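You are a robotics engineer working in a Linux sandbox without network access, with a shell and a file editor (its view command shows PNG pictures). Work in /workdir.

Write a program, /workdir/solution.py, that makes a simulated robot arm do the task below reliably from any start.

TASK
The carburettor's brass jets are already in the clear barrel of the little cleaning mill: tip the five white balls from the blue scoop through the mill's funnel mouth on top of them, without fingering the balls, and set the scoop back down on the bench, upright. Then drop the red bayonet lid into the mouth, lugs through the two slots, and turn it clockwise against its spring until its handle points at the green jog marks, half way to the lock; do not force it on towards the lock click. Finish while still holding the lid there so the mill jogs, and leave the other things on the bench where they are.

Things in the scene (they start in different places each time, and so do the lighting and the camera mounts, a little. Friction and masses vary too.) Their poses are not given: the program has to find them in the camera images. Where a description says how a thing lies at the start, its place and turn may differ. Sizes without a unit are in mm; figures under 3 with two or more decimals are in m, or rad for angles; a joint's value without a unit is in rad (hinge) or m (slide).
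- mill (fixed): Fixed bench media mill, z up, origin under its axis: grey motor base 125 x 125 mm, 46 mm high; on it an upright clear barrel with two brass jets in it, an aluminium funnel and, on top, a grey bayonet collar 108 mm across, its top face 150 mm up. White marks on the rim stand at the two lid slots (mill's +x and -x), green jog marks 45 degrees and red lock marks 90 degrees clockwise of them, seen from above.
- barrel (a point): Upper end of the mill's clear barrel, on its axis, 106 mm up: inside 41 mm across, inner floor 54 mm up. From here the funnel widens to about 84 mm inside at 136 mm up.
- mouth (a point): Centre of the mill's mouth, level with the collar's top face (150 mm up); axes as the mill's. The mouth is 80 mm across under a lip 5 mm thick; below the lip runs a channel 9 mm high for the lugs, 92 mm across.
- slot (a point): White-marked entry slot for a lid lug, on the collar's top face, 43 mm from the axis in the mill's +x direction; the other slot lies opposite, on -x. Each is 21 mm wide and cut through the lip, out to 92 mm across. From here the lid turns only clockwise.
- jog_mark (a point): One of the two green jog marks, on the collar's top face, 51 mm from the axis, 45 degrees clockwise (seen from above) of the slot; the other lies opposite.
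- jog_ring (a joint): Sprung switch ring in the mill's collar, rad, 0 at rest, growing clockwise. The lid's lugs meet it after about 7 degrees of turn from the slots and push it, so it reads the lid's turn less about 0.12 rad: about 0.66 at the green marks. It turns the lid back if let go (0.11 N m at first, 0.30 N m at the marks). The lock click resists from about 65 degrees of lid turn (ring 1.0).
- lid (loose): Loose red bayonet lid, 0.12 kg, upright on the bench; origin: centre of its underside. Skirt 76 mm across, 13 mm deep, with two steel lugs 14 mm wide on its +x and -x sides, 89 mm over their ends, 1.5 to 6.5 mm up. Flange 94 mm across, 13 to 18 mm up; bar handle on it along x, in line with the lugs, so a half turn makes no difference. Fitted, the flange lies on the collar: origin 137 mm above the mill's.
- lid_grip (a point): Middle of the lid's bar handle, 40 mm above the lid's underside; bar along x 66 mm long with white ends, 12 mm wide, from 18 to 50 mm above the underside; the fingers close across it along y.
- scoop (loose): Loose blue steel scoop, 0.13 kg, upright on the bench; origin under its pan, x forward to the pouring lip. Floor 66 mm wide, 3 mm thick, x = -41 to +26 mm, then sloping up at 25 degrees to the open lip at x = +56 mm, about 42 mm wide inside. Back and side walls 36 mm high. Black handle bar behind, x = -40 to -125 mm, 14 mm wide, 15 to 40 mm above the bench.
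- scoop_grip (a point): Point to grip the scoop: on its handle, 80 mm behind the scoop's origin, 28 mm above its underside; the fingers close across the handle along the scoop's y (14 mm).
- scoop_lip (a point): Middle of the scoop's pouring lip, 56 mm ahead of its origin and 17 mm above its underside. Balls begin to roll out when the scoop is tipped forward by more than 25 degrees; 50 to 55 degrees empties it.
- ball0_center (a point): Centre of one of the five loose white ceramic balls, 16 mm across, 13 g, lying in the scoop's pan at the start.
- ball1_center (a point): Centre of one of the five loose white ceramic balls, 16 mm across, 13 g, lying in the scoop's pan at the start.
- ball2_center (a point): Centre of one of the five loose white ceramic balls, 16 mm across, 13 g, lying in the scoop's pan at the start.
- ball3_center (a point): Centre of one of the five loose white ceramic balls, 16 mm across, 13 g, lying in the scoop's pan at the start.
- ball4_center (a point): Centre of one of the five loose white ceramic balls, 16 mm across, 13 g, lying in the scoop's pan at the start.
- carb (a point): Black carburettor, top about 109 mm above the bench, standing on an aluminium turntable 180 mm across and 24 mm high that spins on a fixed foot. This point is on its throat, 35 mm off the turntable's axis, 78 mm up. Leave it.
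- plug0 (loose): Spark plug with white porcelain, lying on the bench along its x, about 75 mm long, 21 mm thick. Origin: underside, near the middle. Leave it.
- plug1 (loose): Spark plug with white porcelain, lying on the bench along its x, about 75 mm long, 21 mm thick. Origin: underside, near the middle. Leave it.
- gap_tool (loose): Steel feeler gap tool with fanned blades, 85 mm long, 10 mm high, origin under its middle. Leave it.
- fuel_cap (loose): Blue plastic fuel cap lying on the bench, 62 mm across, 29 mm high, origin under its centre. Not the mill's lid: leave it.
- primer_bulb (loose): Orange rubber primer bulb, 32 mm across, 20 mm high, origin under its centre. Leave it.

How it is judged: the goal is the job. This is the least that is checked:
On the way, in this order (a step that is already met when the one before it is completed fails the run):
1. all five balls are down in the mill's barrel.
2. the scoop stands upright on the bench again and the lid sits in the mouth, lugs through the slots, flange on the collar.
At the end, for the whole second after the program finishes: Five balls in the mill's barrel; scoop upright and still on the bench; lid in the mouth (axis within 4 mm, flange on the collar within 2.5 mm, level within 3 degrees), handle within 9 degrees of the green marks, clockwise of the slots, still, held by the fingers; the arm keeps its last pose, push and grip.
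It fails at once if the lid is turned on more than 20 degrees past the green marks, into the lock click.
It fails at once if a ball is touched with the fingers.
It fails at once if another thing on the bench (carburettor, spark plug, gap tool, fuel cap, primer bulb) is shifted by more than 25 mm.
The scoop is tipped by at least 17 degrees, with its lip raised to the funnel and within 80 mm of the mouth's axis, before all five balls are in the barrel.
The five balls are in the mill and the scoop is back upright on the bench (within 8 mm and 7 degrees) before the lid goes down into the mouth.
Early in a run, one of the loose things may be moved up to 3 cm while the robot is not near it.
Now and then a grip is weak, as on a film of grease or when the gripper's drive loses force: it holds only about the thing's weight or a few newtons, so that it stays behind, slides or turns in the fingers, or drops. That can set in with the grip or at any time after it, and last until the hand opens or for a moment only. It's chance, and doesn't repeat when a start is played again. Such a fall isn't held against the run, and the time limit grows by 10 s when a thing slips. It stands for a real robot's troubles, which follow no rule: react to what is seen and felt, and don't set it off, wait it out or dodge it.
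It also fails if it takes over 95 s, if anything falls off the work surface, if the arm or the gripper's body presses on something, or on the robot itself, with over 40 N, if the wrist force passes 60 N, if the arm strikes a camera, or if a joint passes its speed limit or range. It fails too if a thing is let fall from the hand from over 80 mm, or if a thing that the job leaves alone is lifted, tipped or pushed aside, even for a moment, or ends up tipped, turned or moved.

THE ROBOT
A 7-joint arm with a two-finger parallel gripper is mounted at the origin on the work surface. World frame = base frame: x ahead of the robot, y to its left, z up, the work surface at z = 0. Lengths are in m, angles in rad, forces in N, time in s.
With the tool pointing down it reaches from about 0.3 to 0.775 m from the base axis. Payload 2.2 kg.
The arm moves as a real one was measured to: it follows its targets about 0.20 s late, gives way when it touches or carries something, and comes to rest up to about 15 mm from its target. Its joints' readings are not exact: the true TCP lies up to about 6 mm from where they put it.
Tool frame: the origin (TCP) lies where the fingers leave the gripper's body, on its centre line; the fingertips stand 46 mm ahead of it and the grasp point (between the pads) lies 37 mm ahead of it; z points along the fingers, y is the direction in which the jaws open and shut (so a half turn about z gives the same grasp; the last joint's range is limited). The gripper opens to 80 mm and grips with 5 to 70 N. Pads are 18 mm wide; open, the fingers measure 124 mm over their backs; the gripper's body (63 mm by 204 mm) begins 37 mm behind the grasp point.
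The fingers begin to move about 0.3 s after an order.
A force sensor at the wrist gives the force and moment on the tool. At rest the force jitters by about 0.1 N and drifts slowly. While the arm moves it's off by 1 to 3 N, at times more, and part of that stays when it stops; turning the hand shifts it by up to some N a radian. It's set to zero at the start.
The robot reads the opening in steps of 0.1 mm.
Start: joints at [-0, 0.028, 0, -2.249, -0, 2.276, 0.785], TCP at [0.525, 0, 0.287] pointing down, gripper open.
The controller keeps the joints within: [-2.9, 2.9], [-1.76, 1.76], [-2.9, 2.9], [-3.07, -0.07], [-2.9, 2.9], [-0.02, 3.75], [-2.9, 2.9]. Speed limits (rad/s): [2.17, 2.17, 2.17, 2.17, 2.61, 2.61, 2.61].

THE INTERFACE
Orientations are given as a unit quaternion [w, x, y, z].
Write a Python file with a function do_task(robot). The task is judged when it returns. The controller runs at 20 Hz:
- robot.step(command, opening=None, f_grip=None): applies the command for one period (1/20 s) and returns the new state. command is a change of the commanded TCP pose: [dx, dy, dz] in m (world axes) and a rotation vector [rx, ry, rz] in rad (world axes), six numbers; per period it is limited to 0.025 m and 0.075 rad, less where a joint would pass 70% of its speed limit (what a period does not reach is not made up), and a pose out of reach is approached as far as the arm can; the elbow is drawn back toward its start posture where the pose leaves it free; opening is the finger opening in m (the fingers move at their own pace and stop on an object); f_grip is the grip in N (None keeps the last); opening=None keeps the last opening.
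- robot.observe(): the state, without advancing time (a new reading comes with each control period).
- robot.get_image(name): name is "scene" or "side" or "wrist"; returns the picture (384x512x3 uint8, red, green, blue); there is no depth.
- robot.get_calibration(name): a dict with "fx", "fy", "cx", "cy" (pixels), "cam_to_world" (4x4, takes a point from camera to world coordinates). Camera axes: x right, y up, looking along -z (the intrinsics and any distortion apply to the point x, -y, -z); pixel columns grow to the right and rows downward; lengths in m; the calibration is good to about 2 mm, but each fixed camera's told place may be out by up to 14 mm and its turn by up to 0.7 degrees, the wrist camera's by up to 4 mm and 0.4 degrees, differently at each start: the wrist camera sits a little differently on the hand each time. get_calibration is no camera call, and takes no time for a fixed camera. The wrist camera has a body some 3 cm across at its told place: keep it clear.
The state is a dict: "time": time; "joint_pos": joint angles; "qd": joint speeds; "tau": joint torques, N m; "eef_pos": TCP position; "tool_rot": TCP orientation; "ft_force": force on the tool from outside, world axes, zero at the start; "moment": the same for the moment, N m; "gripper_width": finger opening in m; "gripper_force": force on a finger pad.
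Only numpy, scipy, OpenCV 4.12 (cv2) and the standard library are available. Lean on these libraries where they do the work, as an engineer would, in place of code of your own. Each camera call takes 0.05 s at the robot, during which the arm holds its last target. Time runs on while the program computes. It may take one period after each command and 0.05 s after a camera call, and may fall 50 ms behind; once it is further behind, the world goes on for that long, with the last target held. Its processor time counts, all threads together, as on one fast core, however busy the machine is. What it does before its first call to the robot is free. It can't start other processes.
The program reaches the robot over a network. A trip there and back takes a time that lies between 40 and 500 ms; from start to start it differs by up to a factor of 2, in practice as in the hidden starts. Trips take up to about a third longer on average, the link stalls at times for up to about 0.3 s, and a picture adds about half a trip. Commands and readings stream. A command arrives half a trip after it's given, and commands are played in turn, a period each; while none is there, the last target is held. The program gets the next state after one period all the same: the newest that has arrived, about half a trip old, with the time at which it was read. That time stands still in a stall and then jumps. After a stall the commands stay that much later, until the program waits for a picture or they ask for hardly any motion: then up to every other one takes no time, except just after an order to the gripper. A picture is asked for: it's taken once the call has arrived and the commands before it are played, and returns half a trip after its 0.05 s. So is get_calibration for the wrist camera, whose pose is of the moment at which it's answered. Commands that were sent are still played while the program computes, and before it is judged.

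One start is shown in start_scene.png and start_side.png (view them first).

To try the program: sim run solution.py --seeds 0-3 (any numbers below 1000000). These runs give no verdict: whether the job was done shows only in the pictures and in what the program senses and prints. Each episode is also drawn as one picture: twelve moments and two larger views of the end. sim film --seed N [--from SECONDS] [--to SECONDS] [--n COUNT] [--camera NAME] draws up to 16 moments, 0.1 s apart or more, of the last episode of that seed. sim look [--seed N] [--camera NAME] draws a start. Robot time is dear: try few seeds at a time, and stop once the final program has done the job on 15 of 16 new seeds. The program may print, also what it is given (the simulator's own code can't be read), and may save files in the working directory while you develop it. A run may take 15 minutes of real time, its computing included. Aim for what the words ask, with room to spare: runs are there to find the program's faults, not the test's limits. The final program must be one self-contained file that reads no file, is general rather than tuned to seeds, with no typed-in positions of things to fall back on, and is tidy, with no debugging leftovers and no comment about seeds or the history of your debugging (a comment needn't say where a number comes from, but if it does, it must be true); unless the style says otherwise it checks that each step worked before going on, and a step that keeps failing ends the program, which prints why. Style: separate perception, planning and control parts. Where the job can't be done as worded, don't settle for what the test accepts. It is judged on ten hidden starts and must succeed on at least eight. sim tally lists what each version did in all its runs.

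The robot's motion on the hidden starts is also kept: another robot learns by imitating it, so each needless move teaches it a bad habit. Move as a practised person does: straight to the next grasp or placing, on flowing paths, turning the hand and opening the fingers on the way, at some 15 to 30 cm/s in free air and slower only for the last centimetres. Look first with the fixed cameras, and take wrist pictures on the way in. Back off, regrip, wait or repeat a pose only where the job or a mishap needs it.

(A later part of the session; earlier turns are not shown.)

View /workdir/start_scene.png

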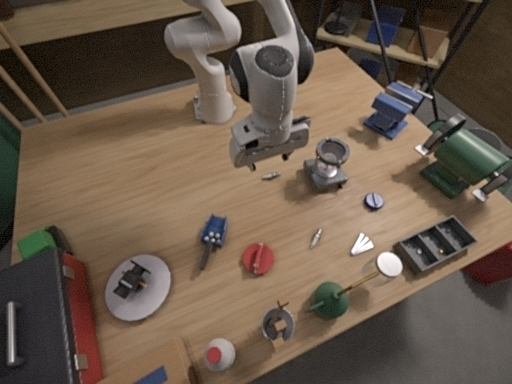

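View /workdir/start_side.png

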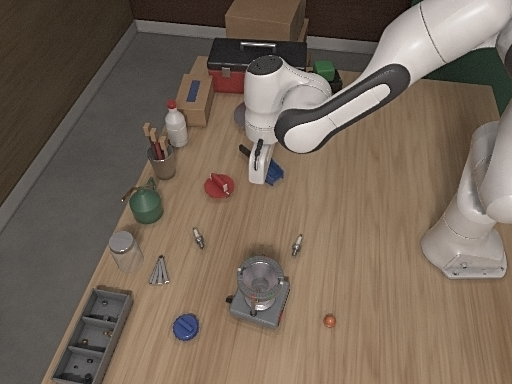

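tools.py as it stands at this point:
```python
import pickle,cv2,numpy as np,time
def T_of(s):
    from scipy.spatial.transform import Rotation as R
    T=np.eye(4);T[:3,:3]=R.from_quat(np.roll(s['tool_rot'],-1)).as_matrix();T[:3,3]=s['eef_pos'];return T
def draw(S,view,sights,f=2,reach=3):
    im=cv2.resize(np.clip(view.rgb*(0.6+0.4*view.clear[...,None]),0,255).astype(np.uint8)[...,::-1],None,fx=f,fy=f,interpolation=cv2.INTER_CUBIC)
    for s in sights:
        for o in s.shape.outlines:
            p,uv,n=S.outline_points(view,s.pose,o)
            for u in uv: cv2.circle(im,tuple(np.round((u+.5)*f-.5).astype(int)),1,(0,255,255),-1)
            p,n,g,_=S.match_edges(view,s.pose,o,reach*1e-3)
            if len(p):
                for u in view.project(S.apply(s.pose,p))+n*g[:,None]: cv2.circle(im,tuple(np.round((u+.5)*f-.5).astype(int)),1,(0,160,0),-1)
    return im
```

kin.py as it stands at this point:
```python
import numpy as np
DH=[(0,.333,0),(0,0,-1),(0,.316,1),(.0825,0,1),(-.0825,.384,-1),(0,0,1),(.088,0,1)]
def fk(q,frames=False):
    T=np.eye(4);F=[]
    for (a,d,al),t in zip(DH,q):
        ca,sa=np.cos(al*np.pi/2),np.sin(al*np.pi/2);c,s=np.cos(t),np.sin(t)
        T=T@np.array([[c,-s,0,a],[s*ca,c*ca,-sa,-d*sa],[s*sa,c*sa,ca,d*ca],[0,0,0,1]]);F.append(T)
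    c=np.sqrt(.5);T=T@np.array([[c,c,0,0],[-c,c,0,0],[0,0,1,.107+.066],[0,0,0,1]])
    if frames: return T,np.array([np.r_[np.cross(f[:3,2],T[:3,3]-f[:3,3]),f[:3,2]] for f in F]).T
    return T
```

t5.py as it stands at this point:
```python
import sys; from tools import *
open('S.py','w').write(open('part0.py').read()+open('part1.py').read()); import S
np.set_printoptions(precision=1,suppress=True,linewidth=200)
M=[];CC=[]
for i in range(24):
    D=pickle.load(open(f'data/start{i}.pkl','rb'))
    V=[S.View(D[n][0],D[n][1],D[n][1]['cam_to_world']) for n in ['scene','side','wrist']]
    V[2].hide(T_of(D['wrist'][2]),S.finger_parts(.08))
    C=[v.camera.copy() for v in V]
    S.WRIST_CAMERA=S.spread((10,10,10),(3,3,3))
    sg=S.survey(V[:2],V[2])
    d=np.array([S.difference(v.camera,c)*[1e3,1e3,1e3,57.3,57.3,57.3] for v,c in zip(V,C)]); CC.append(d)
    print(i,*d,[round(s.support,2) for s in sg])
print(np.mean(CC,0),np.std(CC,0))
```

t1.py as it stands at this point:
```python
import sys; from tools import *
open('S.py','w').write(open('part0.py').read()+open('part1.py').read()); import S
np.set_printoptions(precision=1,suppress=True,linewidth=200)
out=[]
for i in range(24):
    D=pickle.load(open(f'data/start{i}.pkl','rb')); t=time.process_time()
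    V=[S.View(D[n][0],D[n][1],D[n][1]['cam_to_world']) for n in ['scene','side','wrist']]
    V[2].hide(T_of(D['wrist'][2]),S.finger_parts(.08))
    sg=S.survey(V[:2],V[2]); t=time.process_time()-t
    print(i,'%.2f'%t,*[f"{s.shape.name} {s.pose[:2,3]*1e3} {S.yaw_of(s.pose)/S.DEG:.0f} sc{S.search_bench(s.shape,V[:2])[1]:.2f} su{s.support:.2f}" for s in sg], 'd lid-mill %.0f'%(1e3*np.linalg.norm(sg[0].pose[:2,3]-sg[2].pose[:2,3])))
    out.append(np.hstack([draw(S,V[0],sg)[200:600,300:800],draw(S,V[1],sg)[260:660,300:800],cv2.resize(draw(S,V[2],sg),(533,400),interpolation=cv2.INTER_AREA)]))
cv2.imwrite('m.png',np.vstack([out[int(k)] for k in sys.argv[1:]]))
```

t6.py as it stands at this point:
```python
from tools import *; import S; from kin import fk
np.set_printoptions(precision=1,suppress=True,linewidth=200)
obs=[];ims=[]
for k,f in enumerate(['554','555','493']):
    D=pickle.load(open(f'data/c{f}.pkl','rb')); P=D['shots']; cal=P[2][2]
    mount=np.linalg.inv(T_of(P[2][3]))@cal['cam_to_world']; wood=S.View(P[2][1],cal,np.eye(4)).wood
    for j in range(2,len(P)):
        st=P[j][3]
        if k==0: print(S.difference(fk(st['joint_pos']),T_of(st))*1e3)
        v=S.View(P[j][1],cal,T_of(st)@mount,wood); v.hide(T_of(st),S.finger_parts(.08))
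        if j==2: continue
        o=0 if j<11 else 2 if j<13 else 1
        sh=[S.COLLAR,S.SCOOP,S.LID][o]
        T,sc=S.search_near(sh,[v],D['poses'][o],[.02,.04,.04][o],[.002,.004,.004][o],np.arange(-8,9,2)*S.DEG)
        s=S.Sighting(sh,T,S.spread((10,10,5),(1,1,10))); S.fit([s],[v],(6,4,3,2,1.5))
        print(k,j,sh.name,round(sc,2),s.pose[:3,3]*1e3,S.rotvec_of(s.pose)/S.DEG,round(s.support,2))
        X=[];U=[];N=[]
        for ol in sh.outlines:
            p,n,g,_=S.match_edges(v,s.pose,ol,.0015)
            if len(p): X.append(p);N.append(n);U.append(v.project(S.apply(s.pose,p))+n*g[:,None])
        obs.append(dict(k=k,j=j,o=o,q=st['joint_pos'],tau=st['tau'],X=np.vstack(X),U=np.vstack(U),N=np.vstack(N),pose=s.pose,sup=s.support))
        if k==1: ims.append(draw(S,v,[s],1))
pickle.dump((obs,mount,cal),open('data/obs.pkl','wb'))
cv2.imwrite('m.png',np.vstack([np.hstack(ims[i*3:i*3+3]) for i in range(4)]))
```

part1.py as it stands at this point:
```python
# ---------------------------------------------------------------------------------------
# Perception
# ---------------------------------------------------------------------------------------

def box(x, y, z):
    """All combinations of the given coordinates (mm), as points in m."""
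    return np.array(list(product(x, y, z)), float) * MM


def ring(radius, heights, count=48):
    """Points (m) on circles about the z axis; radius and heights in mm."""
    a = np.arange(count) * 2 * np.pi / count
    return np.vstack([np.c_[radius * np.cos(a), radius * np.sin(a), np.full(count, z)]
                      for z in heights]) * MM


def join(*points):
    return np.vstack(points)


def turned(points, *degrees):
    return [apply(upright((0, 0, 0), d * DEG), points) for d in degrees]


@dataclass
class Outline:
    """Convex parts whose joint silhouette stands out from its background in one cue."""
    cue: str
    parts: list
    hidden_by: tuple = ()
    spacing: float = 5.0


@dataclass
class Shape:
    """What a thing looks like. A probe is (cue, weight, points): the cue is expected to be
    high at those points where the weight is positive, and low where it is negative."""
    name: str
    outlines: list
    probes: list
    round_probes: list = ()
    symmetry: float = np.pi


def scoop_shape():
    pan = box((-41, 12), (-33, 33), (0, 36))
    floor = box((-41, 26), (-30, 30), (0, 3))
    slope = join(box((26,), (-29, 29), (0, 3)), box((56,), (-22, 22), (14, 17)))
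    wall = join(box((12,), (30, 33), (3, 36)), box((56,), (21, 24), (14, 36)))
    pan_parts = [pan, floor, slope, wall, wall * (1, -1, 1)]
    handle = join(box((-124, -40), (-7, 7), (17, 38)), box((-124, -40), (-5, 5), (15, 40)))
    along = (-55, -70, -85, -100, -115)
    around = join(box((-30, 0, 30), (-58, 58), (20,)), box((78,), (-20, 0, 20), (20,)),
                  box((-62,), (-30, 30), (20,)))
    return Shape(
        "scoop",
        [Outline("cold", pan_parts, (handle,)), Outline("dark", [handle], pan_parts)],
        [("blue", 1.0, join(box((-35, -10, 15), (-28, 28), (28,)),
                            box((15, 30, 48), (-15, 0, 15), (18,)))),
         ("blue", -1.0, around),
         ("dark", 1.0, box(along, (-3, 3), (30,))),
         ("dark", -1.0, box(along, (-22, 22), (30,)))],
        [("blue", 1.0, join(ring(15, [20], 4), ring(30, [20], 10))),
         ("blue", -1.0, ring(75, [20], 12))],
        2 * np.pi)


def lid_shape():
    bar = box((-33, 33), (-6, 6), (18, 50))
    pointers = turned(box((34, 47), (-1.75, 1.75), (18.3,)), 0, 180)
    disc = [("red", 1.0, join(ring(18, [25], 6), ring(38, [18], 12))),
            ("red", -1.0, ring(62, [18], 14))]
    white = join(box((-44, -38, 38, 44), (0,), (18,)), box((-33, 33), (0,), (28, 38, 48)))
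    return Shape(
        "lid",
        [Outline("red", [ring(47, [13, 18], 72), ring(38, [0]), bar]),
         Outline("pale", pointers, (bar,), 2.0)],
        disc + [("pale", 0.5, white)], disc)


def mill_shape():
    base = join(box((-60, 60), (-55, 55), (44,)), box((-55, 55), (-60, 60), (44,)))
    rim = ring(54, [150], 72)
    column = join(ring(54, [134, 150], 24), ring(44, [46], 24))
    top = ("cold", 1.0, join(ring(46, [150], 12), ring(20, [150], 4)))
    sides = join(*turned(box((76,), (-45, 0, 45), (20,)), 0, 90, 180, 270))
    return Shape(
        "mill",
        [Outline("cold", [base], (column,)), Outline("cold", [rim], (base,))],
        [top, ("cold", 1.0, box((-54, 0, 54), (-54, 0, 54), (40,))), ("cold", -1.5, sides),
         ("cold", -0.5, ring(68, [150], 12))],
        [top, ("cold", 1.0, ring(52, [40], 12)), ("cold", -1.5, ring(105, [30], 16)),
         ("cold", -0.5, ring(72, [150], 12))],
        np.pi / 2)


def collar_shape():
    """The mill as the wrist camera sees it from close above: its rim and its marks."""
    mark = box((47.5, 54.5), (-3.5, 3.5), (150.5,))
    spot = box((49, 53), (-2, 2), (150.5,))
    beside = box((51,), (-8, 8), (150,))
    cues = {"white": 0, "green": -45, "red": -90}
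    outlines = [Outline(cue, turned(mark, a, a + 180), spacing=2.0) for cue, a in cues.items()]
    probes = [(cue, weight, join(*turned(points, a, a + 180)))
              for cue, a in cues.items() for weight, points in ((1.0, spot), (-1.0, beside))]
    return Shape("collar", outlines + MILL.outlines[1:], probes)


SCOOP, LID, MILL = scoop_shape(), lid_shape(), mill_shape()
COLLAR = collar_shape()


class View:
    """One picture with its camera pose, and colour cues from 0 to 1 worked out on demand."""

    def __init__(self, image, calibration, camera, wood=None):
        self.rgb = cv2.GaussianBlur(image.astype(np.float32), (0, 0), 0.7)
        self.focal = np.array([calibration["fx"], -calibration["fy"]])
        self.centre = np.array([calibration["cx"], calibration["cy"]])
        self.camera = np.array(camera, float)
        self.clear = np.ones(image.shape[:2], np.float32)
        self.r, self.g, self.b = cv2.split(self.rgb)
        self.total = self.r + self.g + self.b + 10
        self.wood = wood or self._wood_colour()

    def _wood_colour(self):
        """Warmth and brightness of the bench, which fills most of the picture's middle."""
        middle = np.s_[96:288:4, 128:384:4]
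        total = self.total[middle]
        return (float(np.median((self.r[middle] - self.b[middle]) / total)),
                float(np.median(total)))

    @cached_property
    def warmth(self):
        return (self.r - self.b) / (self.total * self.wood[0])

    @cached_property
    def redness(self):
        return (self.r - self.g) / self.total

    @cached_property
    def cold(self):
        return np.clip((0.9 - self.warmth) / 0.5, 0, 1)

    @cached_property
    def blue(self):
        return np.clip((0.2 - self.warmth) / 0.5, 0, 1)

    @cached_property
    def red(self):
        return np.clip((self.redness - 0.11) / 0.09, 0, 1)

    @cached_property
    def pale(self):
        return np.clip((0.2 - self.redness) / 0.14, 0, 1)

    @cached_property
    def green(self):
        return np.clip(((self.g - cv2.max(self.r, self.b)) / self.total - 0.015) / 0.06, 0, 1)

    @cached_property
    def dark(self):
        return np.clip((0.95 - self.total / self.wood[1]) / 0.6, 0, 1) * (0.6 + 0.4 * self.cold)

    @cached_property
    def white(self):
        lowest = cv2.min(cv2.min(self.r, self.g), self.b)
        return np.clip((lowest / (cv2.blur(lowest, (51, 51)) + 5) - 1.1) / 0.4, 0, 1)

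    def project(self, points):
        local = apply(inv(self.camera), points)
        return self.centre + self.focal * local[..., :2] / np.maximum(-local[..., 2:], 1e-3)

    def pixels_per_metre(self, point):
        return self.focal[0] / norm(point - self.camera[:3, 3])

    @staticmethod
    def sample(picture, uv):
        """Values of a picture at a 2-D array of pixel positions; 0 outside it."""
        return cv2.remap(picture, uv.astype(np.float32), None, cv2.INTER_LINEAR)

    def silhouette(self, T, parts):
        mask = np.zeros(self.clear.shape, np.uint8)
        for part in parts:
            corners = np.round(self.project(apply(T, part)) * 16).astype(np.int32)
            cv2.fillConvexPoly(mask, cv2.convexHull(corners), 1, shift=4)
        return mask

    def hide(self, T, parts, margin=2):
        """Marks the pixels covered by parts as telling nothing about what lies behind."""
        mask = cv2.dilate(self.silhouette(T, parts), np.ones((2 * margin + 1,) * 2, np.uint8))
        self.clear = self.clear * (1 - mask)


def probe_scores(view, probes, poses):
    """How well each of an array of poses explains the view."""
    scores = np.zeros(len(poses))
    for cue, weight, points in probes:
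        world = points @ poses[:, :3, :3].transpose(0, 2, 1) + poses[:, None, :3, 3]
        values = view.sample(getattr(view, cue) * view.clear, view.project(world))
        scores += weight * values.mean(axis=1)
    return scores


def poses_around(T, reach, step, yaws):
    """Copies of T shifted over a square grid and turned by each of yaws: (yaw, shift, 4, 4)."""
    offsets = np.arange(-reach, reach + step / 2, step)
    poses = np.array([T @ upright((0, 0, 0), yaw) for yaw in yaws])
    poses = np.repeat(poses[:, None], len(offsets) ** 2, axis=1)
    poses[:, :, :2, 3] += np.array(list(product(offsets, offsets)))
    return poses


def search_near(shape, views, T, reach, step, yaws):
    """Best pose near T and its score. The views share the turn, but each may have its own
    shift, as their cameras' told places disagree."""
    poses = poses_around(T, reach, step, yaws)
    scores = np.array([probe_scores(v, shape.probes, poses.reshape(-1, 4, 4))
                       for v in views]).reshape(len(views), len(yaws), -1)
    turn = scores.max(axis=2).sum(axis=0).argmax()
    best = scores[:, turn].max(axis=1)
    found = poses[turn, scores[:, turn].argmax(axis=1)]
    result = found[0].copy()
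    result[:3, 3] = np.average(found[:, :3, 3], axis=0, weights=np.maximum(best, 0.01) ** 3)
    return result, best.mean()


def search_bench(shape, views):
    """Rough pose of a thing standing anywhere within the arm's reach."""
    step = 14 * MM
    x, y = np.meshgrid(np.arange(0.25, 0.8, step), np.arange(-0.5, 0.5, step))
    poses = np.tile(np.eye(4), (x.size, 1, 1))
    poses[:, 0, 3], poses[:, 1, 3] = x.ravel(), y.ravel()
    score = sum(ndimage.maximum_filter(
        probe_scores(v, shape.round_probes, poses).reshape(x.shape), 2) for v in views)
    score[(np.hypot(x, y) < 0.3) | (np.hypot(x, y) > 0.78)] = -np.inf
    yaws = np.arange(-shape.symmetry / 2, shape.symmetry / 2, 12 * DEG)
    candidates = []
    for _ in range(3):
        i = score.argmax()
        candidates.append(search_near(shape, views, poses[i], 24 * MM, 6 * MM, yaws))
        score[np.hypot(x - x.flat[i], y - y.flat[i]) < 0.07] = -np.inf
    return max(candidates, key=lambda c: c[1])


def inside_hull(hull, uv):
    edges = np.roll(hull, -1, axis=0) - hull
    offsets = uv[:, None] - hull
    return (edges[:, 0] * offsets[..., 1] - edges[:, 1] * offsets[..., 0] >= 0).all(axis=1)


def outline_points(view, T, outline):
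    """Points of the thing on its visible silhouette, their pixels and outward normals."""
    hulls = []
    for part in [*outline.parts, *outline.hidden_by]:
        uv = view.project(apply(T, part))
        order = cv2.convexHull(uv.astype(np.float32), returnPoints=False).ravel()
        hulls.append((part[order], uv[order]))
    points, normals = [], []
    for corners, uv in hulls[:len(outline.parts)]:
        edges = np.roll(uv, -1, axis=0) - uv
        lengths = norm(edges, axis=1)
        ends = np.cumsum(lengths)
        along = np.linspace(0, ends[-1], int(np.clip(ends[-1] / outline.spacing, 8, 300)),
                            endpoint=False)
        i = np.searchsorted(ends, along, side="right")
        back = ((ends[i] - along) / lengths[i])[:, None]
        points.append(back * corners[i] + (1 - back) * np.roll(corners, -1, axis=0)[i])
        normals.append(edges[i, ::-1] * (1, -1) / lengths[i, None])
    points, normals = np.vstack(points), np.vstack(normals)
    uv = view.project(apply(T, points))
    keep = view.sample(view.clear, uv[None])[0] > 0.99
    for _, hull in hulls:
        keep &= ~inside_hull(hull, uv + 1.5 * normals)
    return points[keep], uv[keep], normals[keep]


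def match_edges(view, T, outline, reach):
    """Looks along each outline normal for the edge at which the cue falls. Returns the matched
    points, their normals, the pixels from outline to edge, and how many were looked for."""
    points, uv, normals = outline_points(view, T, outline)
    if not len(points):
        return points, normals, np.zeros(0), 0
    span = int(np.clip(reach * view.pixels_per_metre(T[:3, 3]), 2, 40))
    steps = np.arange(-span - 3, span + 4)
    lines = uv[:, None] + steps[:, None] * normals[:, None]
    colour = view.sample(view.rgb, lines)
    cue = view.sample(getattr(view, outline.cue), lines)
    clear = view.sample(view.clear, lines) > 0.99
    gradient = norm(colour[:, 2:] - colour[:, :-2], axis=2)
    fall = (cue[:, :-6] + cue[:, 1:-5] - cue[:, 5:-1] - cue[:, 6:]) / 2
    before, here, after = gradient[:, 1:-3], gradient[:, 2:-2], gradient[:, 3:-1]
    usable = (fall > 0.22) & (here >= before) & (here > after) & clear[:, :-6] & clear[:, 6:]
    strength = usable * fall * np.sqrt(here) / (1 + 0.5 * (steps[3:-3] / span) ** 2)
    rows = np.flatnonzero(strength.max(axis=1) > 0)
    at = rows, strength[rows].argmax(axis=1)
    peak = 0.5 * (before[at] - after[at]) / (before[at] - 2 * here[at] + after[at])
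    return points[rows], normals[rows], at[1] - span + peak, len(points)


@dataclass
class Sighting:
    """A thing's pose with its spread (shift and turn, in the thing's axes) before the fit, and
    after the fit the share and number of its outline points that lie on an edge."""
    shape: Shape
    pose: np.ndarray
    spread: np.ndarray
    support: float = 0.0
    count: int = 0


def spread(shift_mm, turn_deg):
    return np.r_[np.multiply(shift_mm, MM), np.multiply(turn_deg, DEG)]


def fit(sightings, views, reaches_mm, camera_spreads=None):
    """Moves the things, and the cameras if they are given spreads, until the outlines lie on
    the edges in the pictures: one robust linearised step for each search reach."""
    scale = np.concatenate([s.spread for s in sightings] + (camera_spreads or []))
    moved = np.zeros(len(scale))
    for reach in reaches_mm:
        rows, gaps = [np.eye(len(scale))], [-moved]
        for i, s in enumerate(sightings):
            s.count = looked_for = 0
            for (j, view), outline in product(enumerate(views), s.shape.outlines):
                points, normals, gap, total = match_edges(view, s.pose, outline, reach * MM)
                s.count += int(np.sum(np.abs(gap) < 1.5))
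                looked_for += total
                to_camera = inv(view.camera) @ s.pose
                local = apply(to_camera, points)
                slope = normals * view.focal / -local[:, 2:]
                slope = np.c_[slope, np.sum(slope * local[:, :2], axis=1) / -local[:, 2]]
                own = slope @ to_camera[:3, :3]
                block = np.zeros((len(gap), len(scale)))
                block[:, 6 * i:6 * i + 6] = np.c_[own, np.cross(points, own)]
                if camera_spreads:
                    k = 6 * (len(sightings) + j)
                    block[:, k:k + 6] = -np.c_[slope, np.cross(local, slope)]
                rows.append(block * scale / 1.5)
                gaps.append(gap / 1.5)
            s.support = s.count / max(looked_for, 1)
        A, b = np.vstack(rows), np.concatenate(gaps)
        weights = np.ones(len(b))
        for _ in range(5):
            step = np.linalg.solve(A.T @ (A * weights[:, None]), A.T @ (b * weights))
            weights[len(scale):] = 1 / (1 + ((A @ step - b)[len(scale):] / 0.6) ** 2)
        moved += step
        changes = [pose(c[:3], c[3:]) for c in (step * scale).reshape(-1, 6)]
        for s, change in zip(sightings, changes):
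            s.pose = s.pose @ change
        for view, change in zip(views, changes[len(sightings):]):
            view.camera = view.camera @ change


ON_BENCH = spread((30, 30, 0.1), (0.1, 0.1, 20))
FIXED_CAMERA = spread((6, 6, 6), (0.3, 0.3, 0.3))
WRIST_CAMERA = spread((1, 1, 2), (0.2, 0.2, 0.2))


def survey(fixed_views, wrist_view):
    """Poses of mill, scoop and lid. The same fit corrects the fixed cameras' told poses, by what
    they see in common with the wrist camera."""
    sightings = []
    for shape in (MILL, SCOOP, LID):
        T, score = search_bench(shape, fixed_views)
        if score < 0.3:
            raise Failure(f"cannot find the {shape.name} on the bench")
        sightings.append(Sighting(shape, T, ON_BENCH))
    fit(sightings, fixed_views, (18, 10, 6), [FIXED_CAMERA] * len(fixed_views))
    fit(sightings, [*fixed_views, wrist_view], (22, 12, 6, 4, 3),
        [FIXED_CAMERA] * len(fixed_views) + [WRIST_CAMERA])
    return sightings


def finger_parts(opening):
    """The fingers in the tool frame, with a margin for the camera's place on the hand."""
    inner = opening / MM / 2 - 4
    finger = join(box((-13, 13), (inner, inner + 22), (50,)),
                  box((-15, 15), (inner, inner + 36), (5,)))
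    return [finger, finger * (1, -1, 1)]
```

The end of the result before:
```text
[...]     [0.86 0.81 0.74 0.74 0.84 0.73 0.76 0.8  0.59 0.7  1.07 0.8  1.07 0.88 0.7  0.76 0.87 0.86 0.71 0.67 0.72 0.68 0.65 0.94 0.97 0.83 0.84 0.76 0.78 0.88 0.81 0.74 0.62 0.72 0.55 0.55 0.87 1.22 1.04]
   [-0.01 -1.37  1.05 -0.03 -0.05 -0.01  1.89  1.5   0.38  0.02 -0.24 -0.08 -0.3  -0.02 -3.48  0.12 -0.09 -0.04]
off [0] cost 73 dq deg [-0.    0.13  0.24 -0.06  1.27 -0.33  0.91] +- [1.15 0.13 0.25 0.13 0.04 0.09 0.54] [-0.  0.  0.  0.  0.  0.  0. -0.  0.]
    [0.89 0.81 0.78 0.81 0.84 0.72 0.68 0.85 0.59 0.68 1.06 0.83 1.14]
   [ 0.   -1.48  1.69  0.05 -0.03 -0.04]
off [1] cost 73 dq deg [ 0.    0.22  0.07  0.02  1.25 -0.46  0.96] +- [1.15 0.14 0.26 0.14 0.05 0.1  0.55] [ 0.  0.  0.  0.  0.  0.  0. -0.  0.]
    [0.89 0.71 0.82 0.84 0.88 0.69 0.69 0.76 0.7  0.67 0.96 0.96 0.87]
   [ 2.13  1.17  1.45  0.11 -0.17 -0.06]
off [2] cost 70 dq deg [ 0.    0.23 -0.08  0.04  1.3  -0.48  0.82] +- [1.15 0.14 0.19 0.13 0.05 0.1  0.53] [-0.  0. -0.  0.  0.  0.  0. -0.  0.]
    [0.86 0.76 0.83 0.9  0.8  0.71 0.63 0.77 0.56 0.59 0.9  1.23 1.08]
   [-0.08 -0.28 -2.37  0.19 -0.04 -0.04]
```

```bash
cd /workdir; cat > t5.py <<'E'
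import sys; from tools import *; from kin import fk
open('S.py','w').write(open('part0.py').read()+open('part1.py').read()); import S
np.set_printoptions(precision=2,suppress=True,linewidth=200)
dq=np.array([0,.2,.05,0,1.27,-.43,1.03])*S.DEG
CC=[];out=[]
for i in range(24):
    D=pickle.load(open(f'data/start{i}.pkl','rb'))
    V=[S.View(D[n][0],D[n][1],D[n][1]['cam_to_world']) for n in ['scene','side','wrist']]
    H=fk(D['wrist'][2]['joint_pos']+dq); V[2].camera=H@np.linalg.inv(T_of(D['wrist'][2]))@V[2].camera
    V[2].hide(H,S.finger_parts(.08))
    C=[v.camera.copy() for v in V]
    if len(sys.argv)==1: S.WRIST_CAMERA=S.spread((20,20,10),(.01,.01,3))
    sg=S.survey(V[:2],V[2])
    d=np.array([S.difference(v.camera,c)*[1e3,1e3,1e3,57.3,57.3,57.3] for v,c in zip(V,C)]); CC.append(d)
    if len(sys.argv)>1: print(i,sg[0].pose[:2,3]*1e3,round(S.yaw_of(sg[0].pose)/S.DEG,1),[round(s.support,2) for s in sg])
    out.append(np.hstack([draw(S,V[0],sg)[200:600,300:800],draw(S,V[1],sg)[300:700,300:800],cv2.resize(draw(S,V[2],sg),(533,400),interpolation=cv2.INTER_AREA)]))
print(np.mean(CC,0),np.std(CC,0))
if len(sys.argv)>1: cv2.imwrite('m.png',np.vstack([out[int(k)] for k in sys.argv[1:]]))
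E
python3 t5.py; python3 t5.py 0 2 8 20
cat > t8.py <<'E'
from tools import *; import S; from kin import fk
np.set_printoptions(precision=2,suppress=True,linewidth=220)
D=pickle.load(open('data/c555.pkl','rb'))
for (im,st,n),sh in zip(D['moving'],D['shots'][3:]):
    c,s=D['log'][n+9]; T,J=fk(s['joint_pos'],True); e=S.difference(c,T_of(s))
    mv=D['log'][n-1][1]['joint_pos']-D['log'][n-6][1]['joint_pos']
    print(e*[1e3,1e3,1e3,57.3,57.3,57.3],'dq',np.linalg.pinv(J)@e*57.3,np.sign(mv)*(abs(mv)>.005),'F',s['ft_force'],s['moment'])
for c,s in D['log'][30:110:2]: print(round(s['time'],2),s['ft_force'],s['moment'],s['qd'])
E
python3 t8.py
```

View /workdir/m.png

```text
[[-0.44  3.33 -1.5   0.06 -0.   -0.06]
 [ 0.49 -4.02 -3.    0.02  0.03  0.  ]
 [-0.45  6.32 -0.27  0.04 -0.    0.12]] [[3.64 2.6  3.97 0.11 0.12 0.16]
 [3.46 2.63 2.69 0.17 0.17 0.14]
 [4.09 4.82 3.02 0.13 0.01 0.39]]
0 [522.36 155.41] -21.6 [0.68, 0.69, 0.79]
1 [517.14 238.43] 20.6 [0.86, 0.56, 0.66]
2 [484.73 154.55] -18.7 [0.63, 0.84, 0.82]
3 [471.52 151.16] 4.1 [0.61, 0.73, 0.76]
4 [555.1  187.07] -18.7 [0.84, 0.7, 0.71]
5 [546.42 225.41] -10.4 [0.9, 0.83, 0.76]
6 [516.34 164.89] -5.4 [0.65, 0.85, 0.57]
7 [522.38 243.03] -13.1 [0.78, 0.71, 0.66]
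8 [494.15 255.53] 12.0 [0.82, 0.66, 0.78]
9 [549.69 154.74] 13.0 [0.63, 0.82, 0.64]
10 [556.11 149.54] -16.9 [0.83, 0.74, 0.79]
11 [471.74 184.21] -21.5 [0.87, 0.78, 0.72]
12 [489.28 245.86] -6.4 [0.52, 0.72, 0.67]
13 [547.53 232.72] -9.7 [0.75, 0.69, 0.74]
14 [543.05 168.2 ] 17.1 [0.85, 0.33, 0.69]
15 [533.58 223.56] -20.9 [0.63, 0.6, 0.68]
16 [519.74 176.65] -6.2 [0.65, 0.77, 0.73]
17 [550.18 138.7 ] -5.8 [0.67, 0.75, 0.73]
18 [504.58 208.84] -18.9 [0.65, 0.68, 0.63]
19 [504.44 247.38] -20.6 [0.79, 0.84, 0.74]
20 [491.45 173.37] 0.5 [0.6, 0.86, 0.78]
21 [540.56 200.33] -17.3 [0.8, 0.84, 0.75]
22 [498.49 142.28] 6.4 [0.79, 0.81, 0.72]
23 [528.3  205.34] -17.5 [0.78, 0.74, 0.66]
[[-0.07 -0.39 -1.57 -0.07 -0.01 -0.02]
 [ 0.96 -6.18 -1.73 -0.09  0.01 -0.04]
 [-0.07  0.2  -0.14  0.04 -0.03  0.02]] [[4.36 3.16 3.84 0.14 0.15 0.15]
 [4.07 3.67 3.39 0.21 0.2  0.21]
 [0.39 0.15 1.25 0.08 0.05 0.09]]
[ 3.9   1.92  2.32 -0.48  0.61 -0.58] dq [ 0.11  0.74  0.04  1.5  -0.5  -1.49  1.05] [ 1.  0.  1.  1.  0. -0.  1.] F [ 0.04 -0.01  0.02] [-0.    0.01  0.01]
[ 4.33 -1.32  2.06 -0.37  0.75  0.99] dq [-0.11  0.77 -0.07  1.53 -0.29 -1.57 -0.99] [-0.  0. -0.  0. -0. -0. -1.] F [ 0.7  -1.91 -0.06] [-0.01  0.05 -0.01]
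[ 2.24  2.05  2.43 -1.16  0.37 -0.04] dq [ 0.49  1.15 -0.18  2.11 -0.65 -1.83  0.18] [ 1.  1. -0.  1. -1. -1.  1.] F [ 0.51 -2.38  1.16] [ 0.59 -0.5  -0.06]
[-3.41  1.88  4.07  0.76 -0.64 -1.39] dq [ 0.1  -1.24  0.1  -1.2   1.13  1.    0.55] [-1. -1. -0. -1.  1.  1.  1.] F [-0.21  0.32  0.49] [-0.64 -0.01 -0.01]
[ 4.07  1.97  2.54 -1.04  0.29 -0.46] dq [ 0.3   0.75 -0.08  1.57 -1.15 -1.39  1.39] [ 1.  1.  0.  1. -1. -1.  1.] F [1.23 1.22 0.24] [-0.06 -0.   -0.05]
[-3.32 -0.39  3.48  0.52 -1.14 -0.1 ] dq [-0.54 -0.99  0.33 -0.87 -1.29  1.1   1.43] [-1. -1.  1. -1. -1.  1.  1.] F [ 1.41  0.82 -0.39] [ 0.04  0.68 -0.04]
[ 3.61  1.8   3.58 -1.09  0.56  0.8 ] dq [ 0.27  0.86  0.03  1.71 -0.65 -1.68 -0.92] [ 1.  1.  0.  1. -1. -1. -1.] F [-0.4  -0.91 -0.36] [ 0.77 -0.03  0.02]
[2.47 2.25 2.69 1.29 0.92 0.44] dq [-0.44  1.12  0.34  2.16  0.98 -1.71 -0.8 ] [-1.  1. -0.  1.  1. -1. -1.] F [-0.61 -0.46  0.68] [ 0.01 -0.63 -0.  ]
[ 0.55  0.01  2.49  0.53 -0.9   0.61] dq [-0.39 -0.41  0.33 -0.41  0.67  0.79 -1.12] [-1.  1.  0. -1.  0.  1. -1.] F [-0.06 -0.13 -0.07] [ 0.01 -0.02  0.  ]
[-4.45  1.55  5.29  0.2  -0.97  0.53] dq [-0.87 -1.28  0.91 -1.48  1.13  1.   -1.48] [-1. -0.  1. -1.  1.  1. -1.] F [ 1.15 -2.12 -0.34] [0.03 0.42 0.02]
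[-5.41  0.63  4.52 -0.47  0.58  1.16] dq [ 0.   -1.21 -0.06 -0.66 -0.88 -0.95 -0.51] [ 0. -1. -1. -1. -1. -1. -0.] F [ 0.72 -1.69 -0.09] [-0.01  0.06 -0.  ]
[ 4.48 -0.2   1.57  1.38  0.34 -0.99] dq [-0.19  0.69  0.04  1.33  1.08 -1.57  0.38] [-1.  1. -1.  1.  1. -1.  1.] F [-0.23  0.39 -0.11] [-0.48  0.02 -0.02]
[ 3.77 -1.2   1.62 -1.01  0.92 -0.28] dq [ 0.41  0.72 -0.24  1.46 -1.08 -1.49  1.25] [ 1.  1. -1.  1. -1. -1.  1.] F [1.   0.85 0.34] [-0.06 -0.36 -0.04]
2.69 [ 0.03 -0.12 -0.01] [-0.    0.01  0.01] [-0.    0.   -0.01  0.   -0.   -0.   -0.  ]
2.77 [-0.16 -0.05  0.02] [-0.  0.  0.] [-0.    0.   -0.01  0.    0.   -0.    0.  ]
3.11 [-0.08 -0.17  0.04] [-0.01  0.01  0.  ] [ 0.02  0.   -0.02 -0.    0.   -0.    0.  ]
3.21 [-0.02 -0.1   0.11] [-0.    0.01  0.  ] [ 0.01  0.   -0.01 -0.    0.    0.    0.  ]
3.31 [-0.02 -0.12  0.14] [-0.01  0.02  0.01] [ 0.01 -0.   -0.01 -0.   -0.    0.    0.  ]
3.41 [-0.04 -0.07  0.22] [-0.01  0.01  0.  ] [ 0.02  0.   -0.02  0.    0.   -0.   -0.  ]
3.5 [-0.06 -0.01  0.07] [-0.    0.02 -0.02] [ 0.03 -0.   -0.02  0.01  0.   -0.01 -0.12]
3.59 [-0.14  0.3  -0.16] [ 0.01  0.02 -0.01] [ 0.01  0.   -0.03  0.01 -0.   -0.01 -0.44]
3.71 [-0.2  -0.05  0.76] [ 0.01  0.03 -0.02] [-0.    0.01 -0.05  0.03  0.   -0.02 -0.78]
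3.81 [ 0.25 -0.61  0.35] [0.01 0.03 0.01] [ 0.    0.01 -0.06  0.03 -0.   -0.02 -0.95]
3.91 [-0.16 -0.68 -0.07] [-0.    0.02  0.01] [-0.    0.01 -0.06  0.04  0.   -0.02 -0.97]
4.0 [ 0.11 -0.36 -0.29] [0.   0.02 0.  ] [ 0.    0.02 -0.05  0.04  0.   -0.02 -1.02]
4.1 [ 0.23  0.12 -0.51] [0.01 0.03 0.01] [ 0.    0.02 -0.05  0.04  0.   -0.02 -1.04]
4.21 [-0.27 -0.43 -0.14] [0.01 0.03 0.  ] [-0.01  0.02 -0.04  0.05 -0.   -0.02 -1.05]
4.3 [-0.35 -0.52  0.38] [0.   0.04 0.01] [-0.03  0.02 -0.03  0.04  0.   -0.02 -1.06]
4.41 [-0.11 -1.39  0.14] [0.01 0.03 0.01] [-0.04  0.02 -0.02  0.04 -0.   -0.02 -1.06]
4.5 [-0.57 -1.86 -0.15] [0.   0.04 0.  ] [-0.04  0.02 -0.02  0.05  0.   -0.03 -1.06]
4.61 [ 0.65 -2.26 -0.4 ] [0.02 0.04 0.01] [-0.04  0.02 -0.02  0.05  0.   -0.03 -1.06]
4.7 [ 0.09 -2.15 -0.55] [0.01 0.04 0.  ] [-0.05  0.02 -0.01  0.05 -0.   -0.03 -1.06]
4.8 [ 0.48 -1.96  0.24] [ 0.    0.04 -0.01] [-0.04  0.02 -0.02  0.05 -0.   -0.03 -0.99]
4.8 [ 0.48 -1.96  0.24] [ 0.    0.04 -0.01] [-0.04  0.02 -0.02  0.05 -0.   -0.03 -0.99]
5.39 [ 0.83 -1.84 -0.31] [ 0.    0.06 -0.02] [-0.    0.    0.    0.   -0.   -0.   -0.04]
5.49 [ 0.84 -1.74 -0.15] [-0.    0.05 -0.01] [-0.    0.   -0.    0.   -0.    0.   -0.02]
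5.54 [ 0.81 -1.82 -0.16] [-0.    0.06 -0.01] [-0.    0.   -0.   -0.   -0.   -0.   -0.01]
5.67 [ 0.76 -1.67 -0.12] [-0.    0.06 -0.01] [ 0.  0. -0.  0.  0.  0. -0.]
5.79 [ 0.57 -1.93 -0.04] [-0.01  0.05 -0.02] [ 0. -0. -0. -0. -0.  0. -0.]
6.16 [ 0.8  -1.92 -0.26] [-0.    0.06 -0.01] [ 0. -0. -0. -0.  0. -0. -0.]
6.25 [ 0.84 -1.7  -0.27] [-0.    0.06 -0.01] [ 0.  0. -0.  0.  0. -0. -0.]
6.37 [ 0.73 -1.72 -0.27] [-0.01  0.06 -0.02] [-0.    0.    0.    0.01 -0.   -0.01  0.  ]
6.47 [ 0.59 -1.91  0.03] [-0.02  0.05 -0.02] [ 0.01  0.02 -0.    0.06 -0.02 -0.11  0.  ]
6.57 [ 0.54 -2.58 -0.26] [-0.04  0.04 -0.02] [ 0.05  0.09 -0.    0.2  -0.15 -0.31  0.  ]
6.66 [ 0.66 -3.34 -0.66] [-0.01  0.02 -0.02] [ 0.13  0.21 -0.    0.43 -0.33 -0.62  0.22]
6.77 [ 0.02 -3.37  0.01] [ 0.05 -0.03 -0.04] [ 0.26  0.41 -0.    0.77 -0.46 -0.99  0.4 ]
6.86 [ 0.35 -2.78  0.91] [ 0.15 -0.1  -0.03] [ 0.34  0.59 -0.    1.03 -0.47 -1.2   0.43]
6.94 [ 0.39 -2.67  1.25] [ 0.27 -0.2  -0.04] [ 0.36  0.73  0.    1.21 -0.43 -1.3   0.38]
7.06 [ 1.73 -2.14  0.72] [ 0.39 -0.28 -0.05] [ 0.33  0.83  0.    1.28 -0.34 -1.21  0.25]
7.16 [ 1.31 -1.65  0.39] [ 0.55 -0.42 -0.05] [ 0.26  0.74 -0.04  1.06 -0.21 -0.87  0.13]
7.48 [ 1.15 -1.92  0.59] [ 0.61 -0.53 -0.05] [ 0.05  0.18 -0.07  0.25 -0.   -0.14 -0.  ]
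7.58 [ 0.43 -2.26  0.65] [ 0.6  -0.53 -0.06] [ 0.01  0.07 -0.02  0.13  0.   -0.08 -0.  ]
7.69 [ 0.83 -2.61  0.9 ] [ 0.6  -0.51 -0.06] [ 0.01  0.01 -0.03  0.06 -0.   -0.04  0.  ]
```

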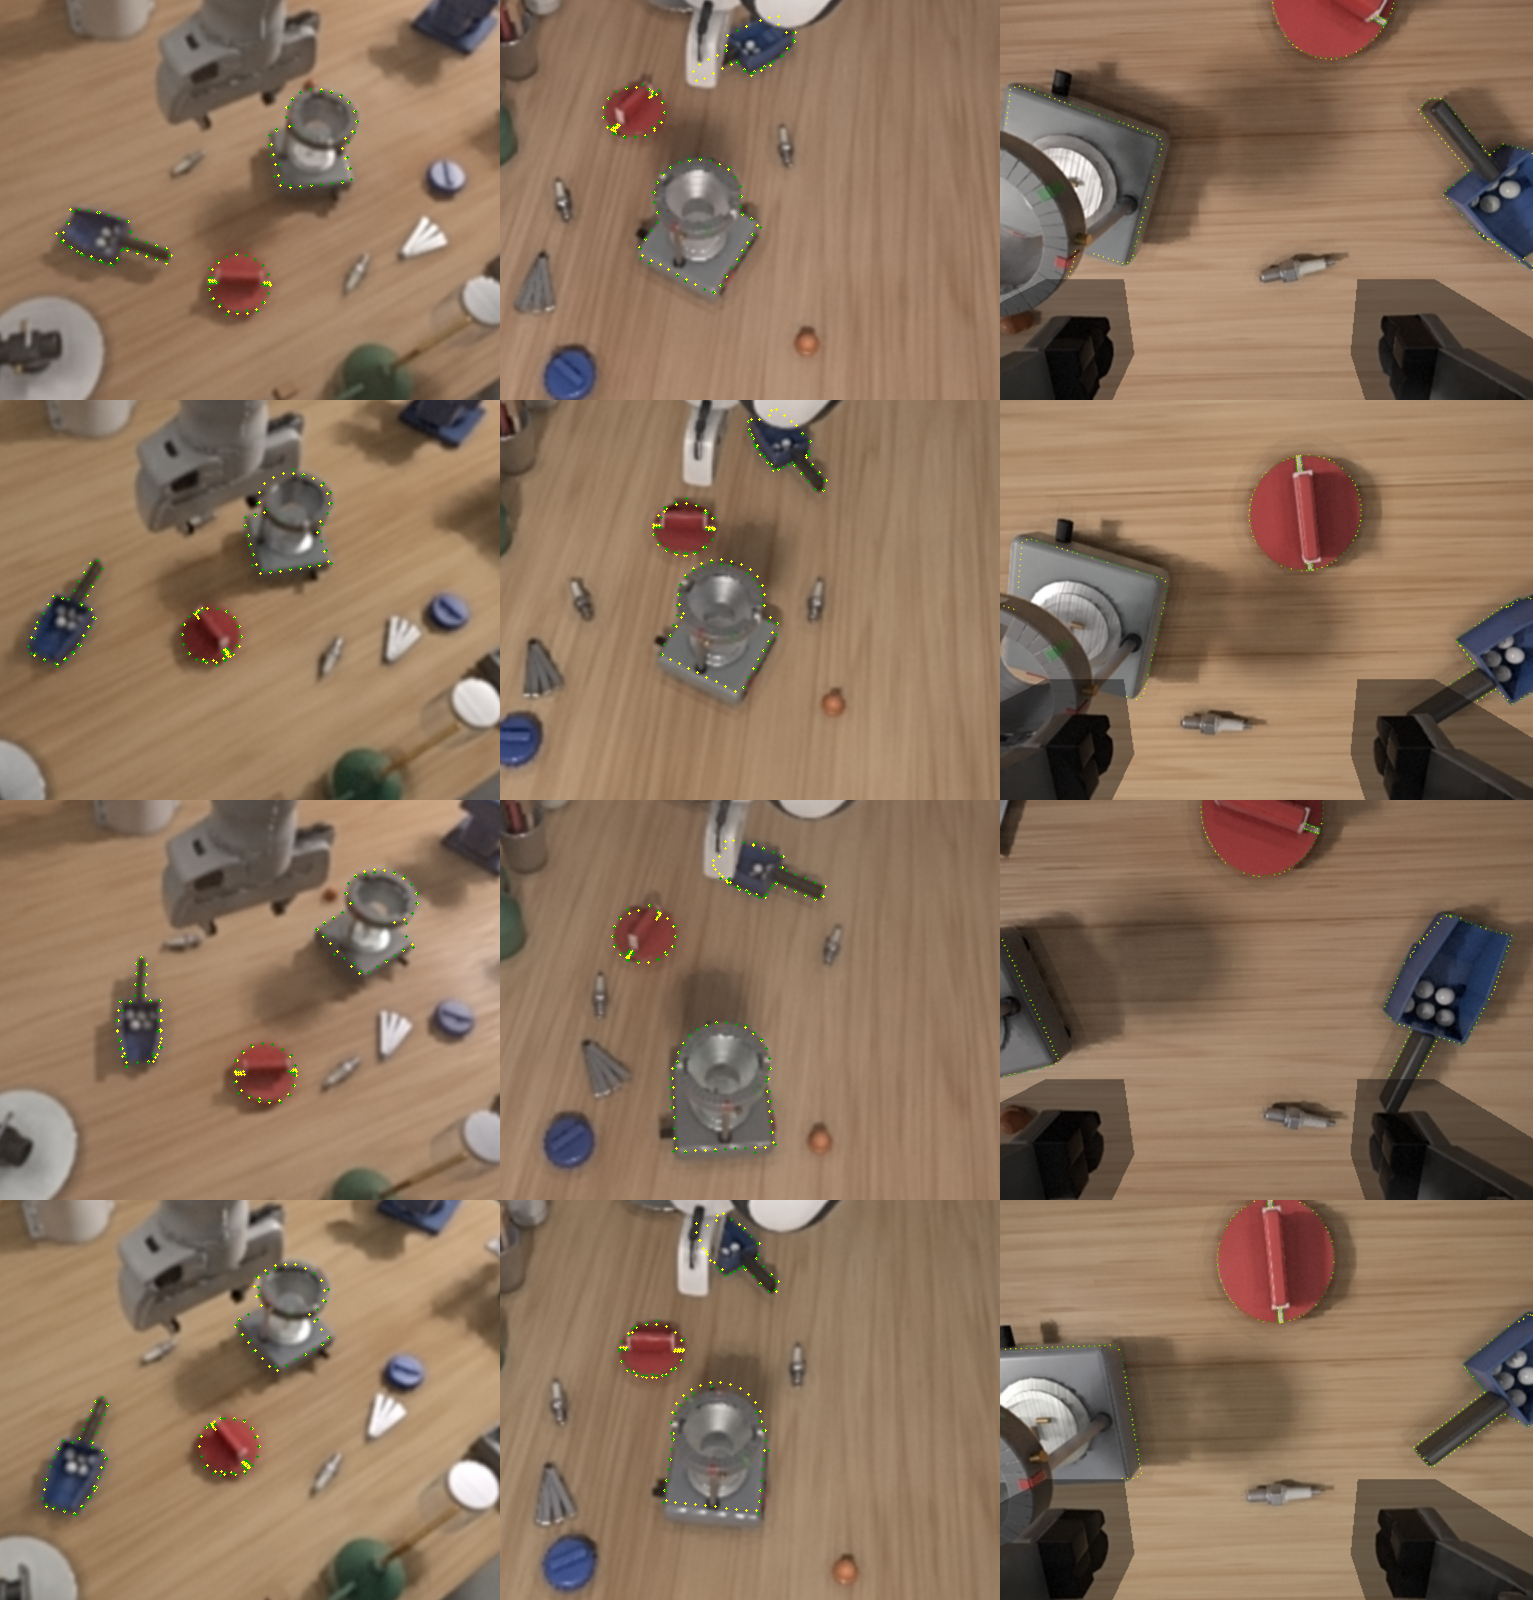

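```bash
cd /workdir; cat > t9.py <<'E'
from tools import *; import S; from kin import fk
from scipy.optimize import least_squares
np.set_printoptions(precision=2,suppress=True,linewidth=220)
rows=[]
for f in ['555','554','493']:
  D=pickle.load(open(f'data/c{f}.pkl','rb'))
  Q=np.array([s['joint_pos'] for c,s in D['log']])
  h=np.zeros(7);H=[]
  for i in range(len(Q)):
    h=np.clip(h+(Q[i]-Q[max(i-1,0)])/.004,-1,1);H.append(h)
  for (im,st,n) in D['moving']:
    c,s=D['log'][n+9]; T,J=fk(s['joint_pos'],True); rows.append((J,S.difference(c,T_of(s)),H[n+9],s['tau']))
W=np.array([1e3]*3+[200]*3)
Kq=np.array([40,30,50,25,35,25,10.])
def model(x,J,h,tau):
    K=np.diag(Kq*np.exp(x[10:17]))+J.T@np.diag([x[7]*100]*3+[x[8]]*3)@J
    return J@np.linalg.solve(K,x[:7]*h+J[2]*x[9])
res=lambda x:np.r_[np.concatenate([(model(x,J,h,t)-e)*W for J,e,h,t in rows]),x[10:17]*PW]
for PW in (1e3,3):
  s=least_squares(res,np.r_[np.ones(7),7.5,15,1,np.zeros(7)],loss='soft_l1'); print(s.x,res(s.x)[:-7].reshape(-1,6).std(0),np.std([r[1]*W for r in rows],0))
print(np.c_[res(s.x)[:-7].reshape(-1,6),[r[2] for r in rows]][:13])
# simple joint-space model
A=np.vstack([np.c_[J*h,np.eye(6)[:,2]]*W[:,None] for J,e,h,t in rows]);b=np.concatenate([e*W for J,e,h,t in rows]);x=np.linalg.lstsq(A,b)[0];print(x*57.3,(A@x-b).reshape(-1,6).std(0))
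E
python3 t9.py
python3 - <<'E'
s=open('part1.py').read()
s=s.replace('''    after the fit the share''','''    after the fit the share''')
s=s.replace('''def match_edges(view, T, outline, reach):''','''def match_edges(view, T, outline, reach):''')
s=s.replace('''    spacing: float = 5.0
''','''    spacing: float = 5.0
''')
s=s.replace('''    fit(sightings, fixed_views, (18, 10, 6), [FIXED_CAMERA] * len(fixed_views))
    fit(sightings, [*fixed_views, wrist_view], (22, 12, 6, 4, 3),
        [FIXED_CAMERA] * len(fixed_views) + [WRIST_CAMERA])
''','''    views = [*fixed_views, wrist_view]
    stages = [(18, 0), (10, 0), (10, 22), (8, 12), (6, 6), (5, 5), (4, 4), (3, 3)]
''')
open('part1.py.bak','w').write(open('part1.py').read())
E
cat > t10.py <<'E'
from tools import *; import S; from kin import fk
np.set_printoptions(precision=1,suppress=True,linewidth=200)
dq=np.array([0,.2,.05,0,1.27,-.43,1.03])*S.DEG
# picture timing: pose from the moving picture against the logged poses
for f in ['554','555','493']:
    D=pickle.load(open(f'data/c{f}.pkl','rb')); P=D['shots']; cal=P[2][2]
    mount=np.linalg.inv(T_of(P[2][3]))@cal['cam_to_world']; wood=S.View(P[2][1],cal,np.eye(4)).wood
    for j in range(8):
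        im,st,n=D['moving'][j]; rest=P[3+j]
        def est(im,st):
            v=S.View(im,cal,fk(st['joint_pos']+dq)@mount,wood)
            T,sc=S.search_near(S.COLLAR,[v],D['poses'][0],.024,.002,np.arange(-8,9,2)*S.DEG)
            s=S.Sighting(S.COLLAR,T,S.spread((10,10,5),(1,1,10))); S.fit([s],[v],(6,4,3,2,1.5)); return s,v
        s0,v0=est(rest[1],rest[3]); s1,v1=est(im,st)
        H=s0.pose@np.linalg.inv(s1.pose)@v1.camera
        L=[s for c,s in D['log'][n-6:n]]+[st]+[s for c,s in D['log'][n:n+3]]
        t=np.array([s['time'] for s in L]);Q=np.array([s['joint_pos'] for s in L])
        ts=np.arange(t[0],t[-1],.005); pts=S.apply(s0.pose,S.ring(51,[150],6)); ref=S.apply(np.linalg.inv(H),pts)
        e=[np.linalg.norm(S.apply(np.linalg.inv(fk(np.array([np.interp(x,t,Q[:,k]) for k in range(7)])+dq)@mount),pts)-ref,axis=1).mean() for x in ts]
        k=np.argmin(e); print(f,j,'before %.3f after %.3f  err %.1f mm; at after-state %.1f'%(ts[k]-t[5],st['time']-ts[k],e[k]*1e3,1e3*e[np.argmin(abs(ts-st['time']))]),s0.pose[:3,3]*1e3)
E
python3 t10.py
```

```text
[ 0.07  0.98  0.29  1.07  0.86  0.46  0.41  7.34 18.25  2.61 -0.    0.   -0.   -0.    0.   -0.   -0.  ] [0.68 0.94 0.59 1.17 0.81 0.63] [3.38 1.49 1.15 3.06 2.46 2.68]
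[ 0.05  1.03  0.37  1.01  1.1   0.47  0.44  7.81 20.16  2.77 -0.14  0.02 -0.03 -0.14  0.32 -0.    0.03] [0.69 0.94 0.59 1.14 0.81 0.62] [3.38 1.49 1.15 3.06 2.46 2.68]
[[ 0.07  0.06 -0.35  0.97 -0.84 -0.51  0.99  0.99  0.53  1.   -0.01 -0.24  0.99]
 [-0.21  1.22  0.41  1.32  0.   -0.84 -0.99  0.98 -1.    1.   -0.01 -0.99 -1.  ]
 [ 0.78 -1.03  0.41 -0.65 -1.47 -1.52  1.    1.   -1.    1.   -1.   -1.    1.  ]
 [ 0.06 -1.51 -0.29 -1.02 -0.47 -0.04 -1.   -1.   -0.42 -1.    0.99  1.    1.  ]
 [-0.49 -0.1  -0.03 -0.07  0.48 -0.13  1.    0.98  0.99  0.99 -1.   -1.    1.  ]
 [-0.73 -0.4   0.31 -0.29  0.18 -0.44 -1.   -0.99  1.   -1.   -1.    1.    0.97]
 [ 0.45 -0.85 -0.67 -0.06 -0.26 -0.44  1.    1.   -1.    1.   -1.   -0.98 -1.  ]
 [ 0.5  -1.54  0.37 -0.8  -0.51 -0.14 -0.99  1.    1.    1.    0.99 -1.   -0.99]
 [-0.84 -0.45 -1.79 -4.04  1.09  1.42 -1.    0.99  1.   -1.   -1.    1.   -0.99]
 [ 0.75 -0.69 -0.67 -0.36 -0.14 -0.24 -0.99 -1.    1.   -1.    1.    1.   -1.  ]
 [ 1.33 -0.5   0.59 -0.54 -2.03 -0.57 -0.04 -1.   -1.   -1.   -0.99 -1.   -0.98]
 [-0.46 -1.03 -0.04 -1.12  0.34  0.33 -1.    0.98 -0.99  1.    0.99 -1.    0.99]
 [-0.04  0.38  0.21  0.13  0.18 -0.17  0.97  0.98 -1.    1.   -1.   -1.    1.  ]]
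[ 0.05  0.34 -0.02  0.42  0.65  0.44  0.76  0.19] [2.34 1.43 1.66 1.62 2.04 0.85]
554 0 before 0.242 after 0.033  err 0.7 mm; at after-state 2.6 [556.2 192.2  -2.2]
554 1 before 0.357 after 0.035  err 0.6 mm; at after-state 1.3 [555.6 192.9  -2.1]
554 2 before 0.153 after 0.105  err 0.7 mm; at after-state 4.4 [554.4 191.7  -2.1]
554 3 before 0.163 after 0.070  err 0.8 mm; at after-state 2.4 [556.3 192.3  -1.8]
554 4 before 0.275 after 0.033  err 0.9 mm; at after-state 1.3 [555.2 190.7  -2. ]
554 5 before 0.190 after 0.068  err 1.4 mm; at after-state 4.2 [556.5 191.2  -1.7]
554 6 before 0.165 after 0.102  err 0.8 mm; at after-state 2.9 [555.6 191.7  -1.6]
554 7 before 0.208 after 0.050  err 1.2 mm; at after-state 2.2 [555.2 192.2  -2.2]
555 0 before 0.203 after 0.038  err 0.4 mm; at after-state 3.4 [554.3 152.5  -0.8]
555 1 before 0.535 after 0.015  err 0.5 mm; at after-state 0.6 [553.  148.7  -0.8]
555 2 before 0.143 after 0.098  err 0.8 mm; at after-state 3.1 [553.5 148.1   1. ]
555 3 before 0.145 after 0.063  err 0.7 mm; at after-state 2.0 [555.2 152.3   0.7]
555 4 before 0.250 after 0.033  err 0.5 mm; at after-state 0.8 [558.2 152.2  -0.2]
555 5 before 0.158 after 0.067  err 1.0 mm; at after-state 4.0 [557.1 152.6  -0.2]
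555 6 before 0.143 after 0.082  err 0.7 mm; at after-state 2.4 [554.2 153.6  -1.7]
555 7 before 0.128 after 0.088  err 1.1 mm; at after-state 2.7 [554.9 152.8   0.5]
493 0 before 0.362 after 0.038  err 0.3 mm; at after-state 1.0 [489.3 185.6   2.5]
493 1 before 0.195 after 0.047  err 0.3 mm; at after-state 1.2 [489.2 185.8   2.3]
493 2 before 0.243 after 0.107  err 1.6 mm; at after-state 4.1 [489.2 185.5   1.7]
493 3 before 0.275 after 0.042  err 1.2 mm; at after-state 1.8 [489.  182.2   2.4]
493 4 before 0.340 after 0.035  err 0.6 mm; at after-state 1.1 [489.2 184.4   2.7]
493 5 before 0.175 after 0.075  err 1.3 mm; at after-state 4.3 [487.1 184.1   2.4]
493 6 before 0.223 after 0.102  err 1.1 mm; at after-state 2.8 [488.6 187.9   2.3]
493 7 before 0.192 after 0.058  err 1.1 mm; at after-state 2.4 [489.  185.5   2. ]
```

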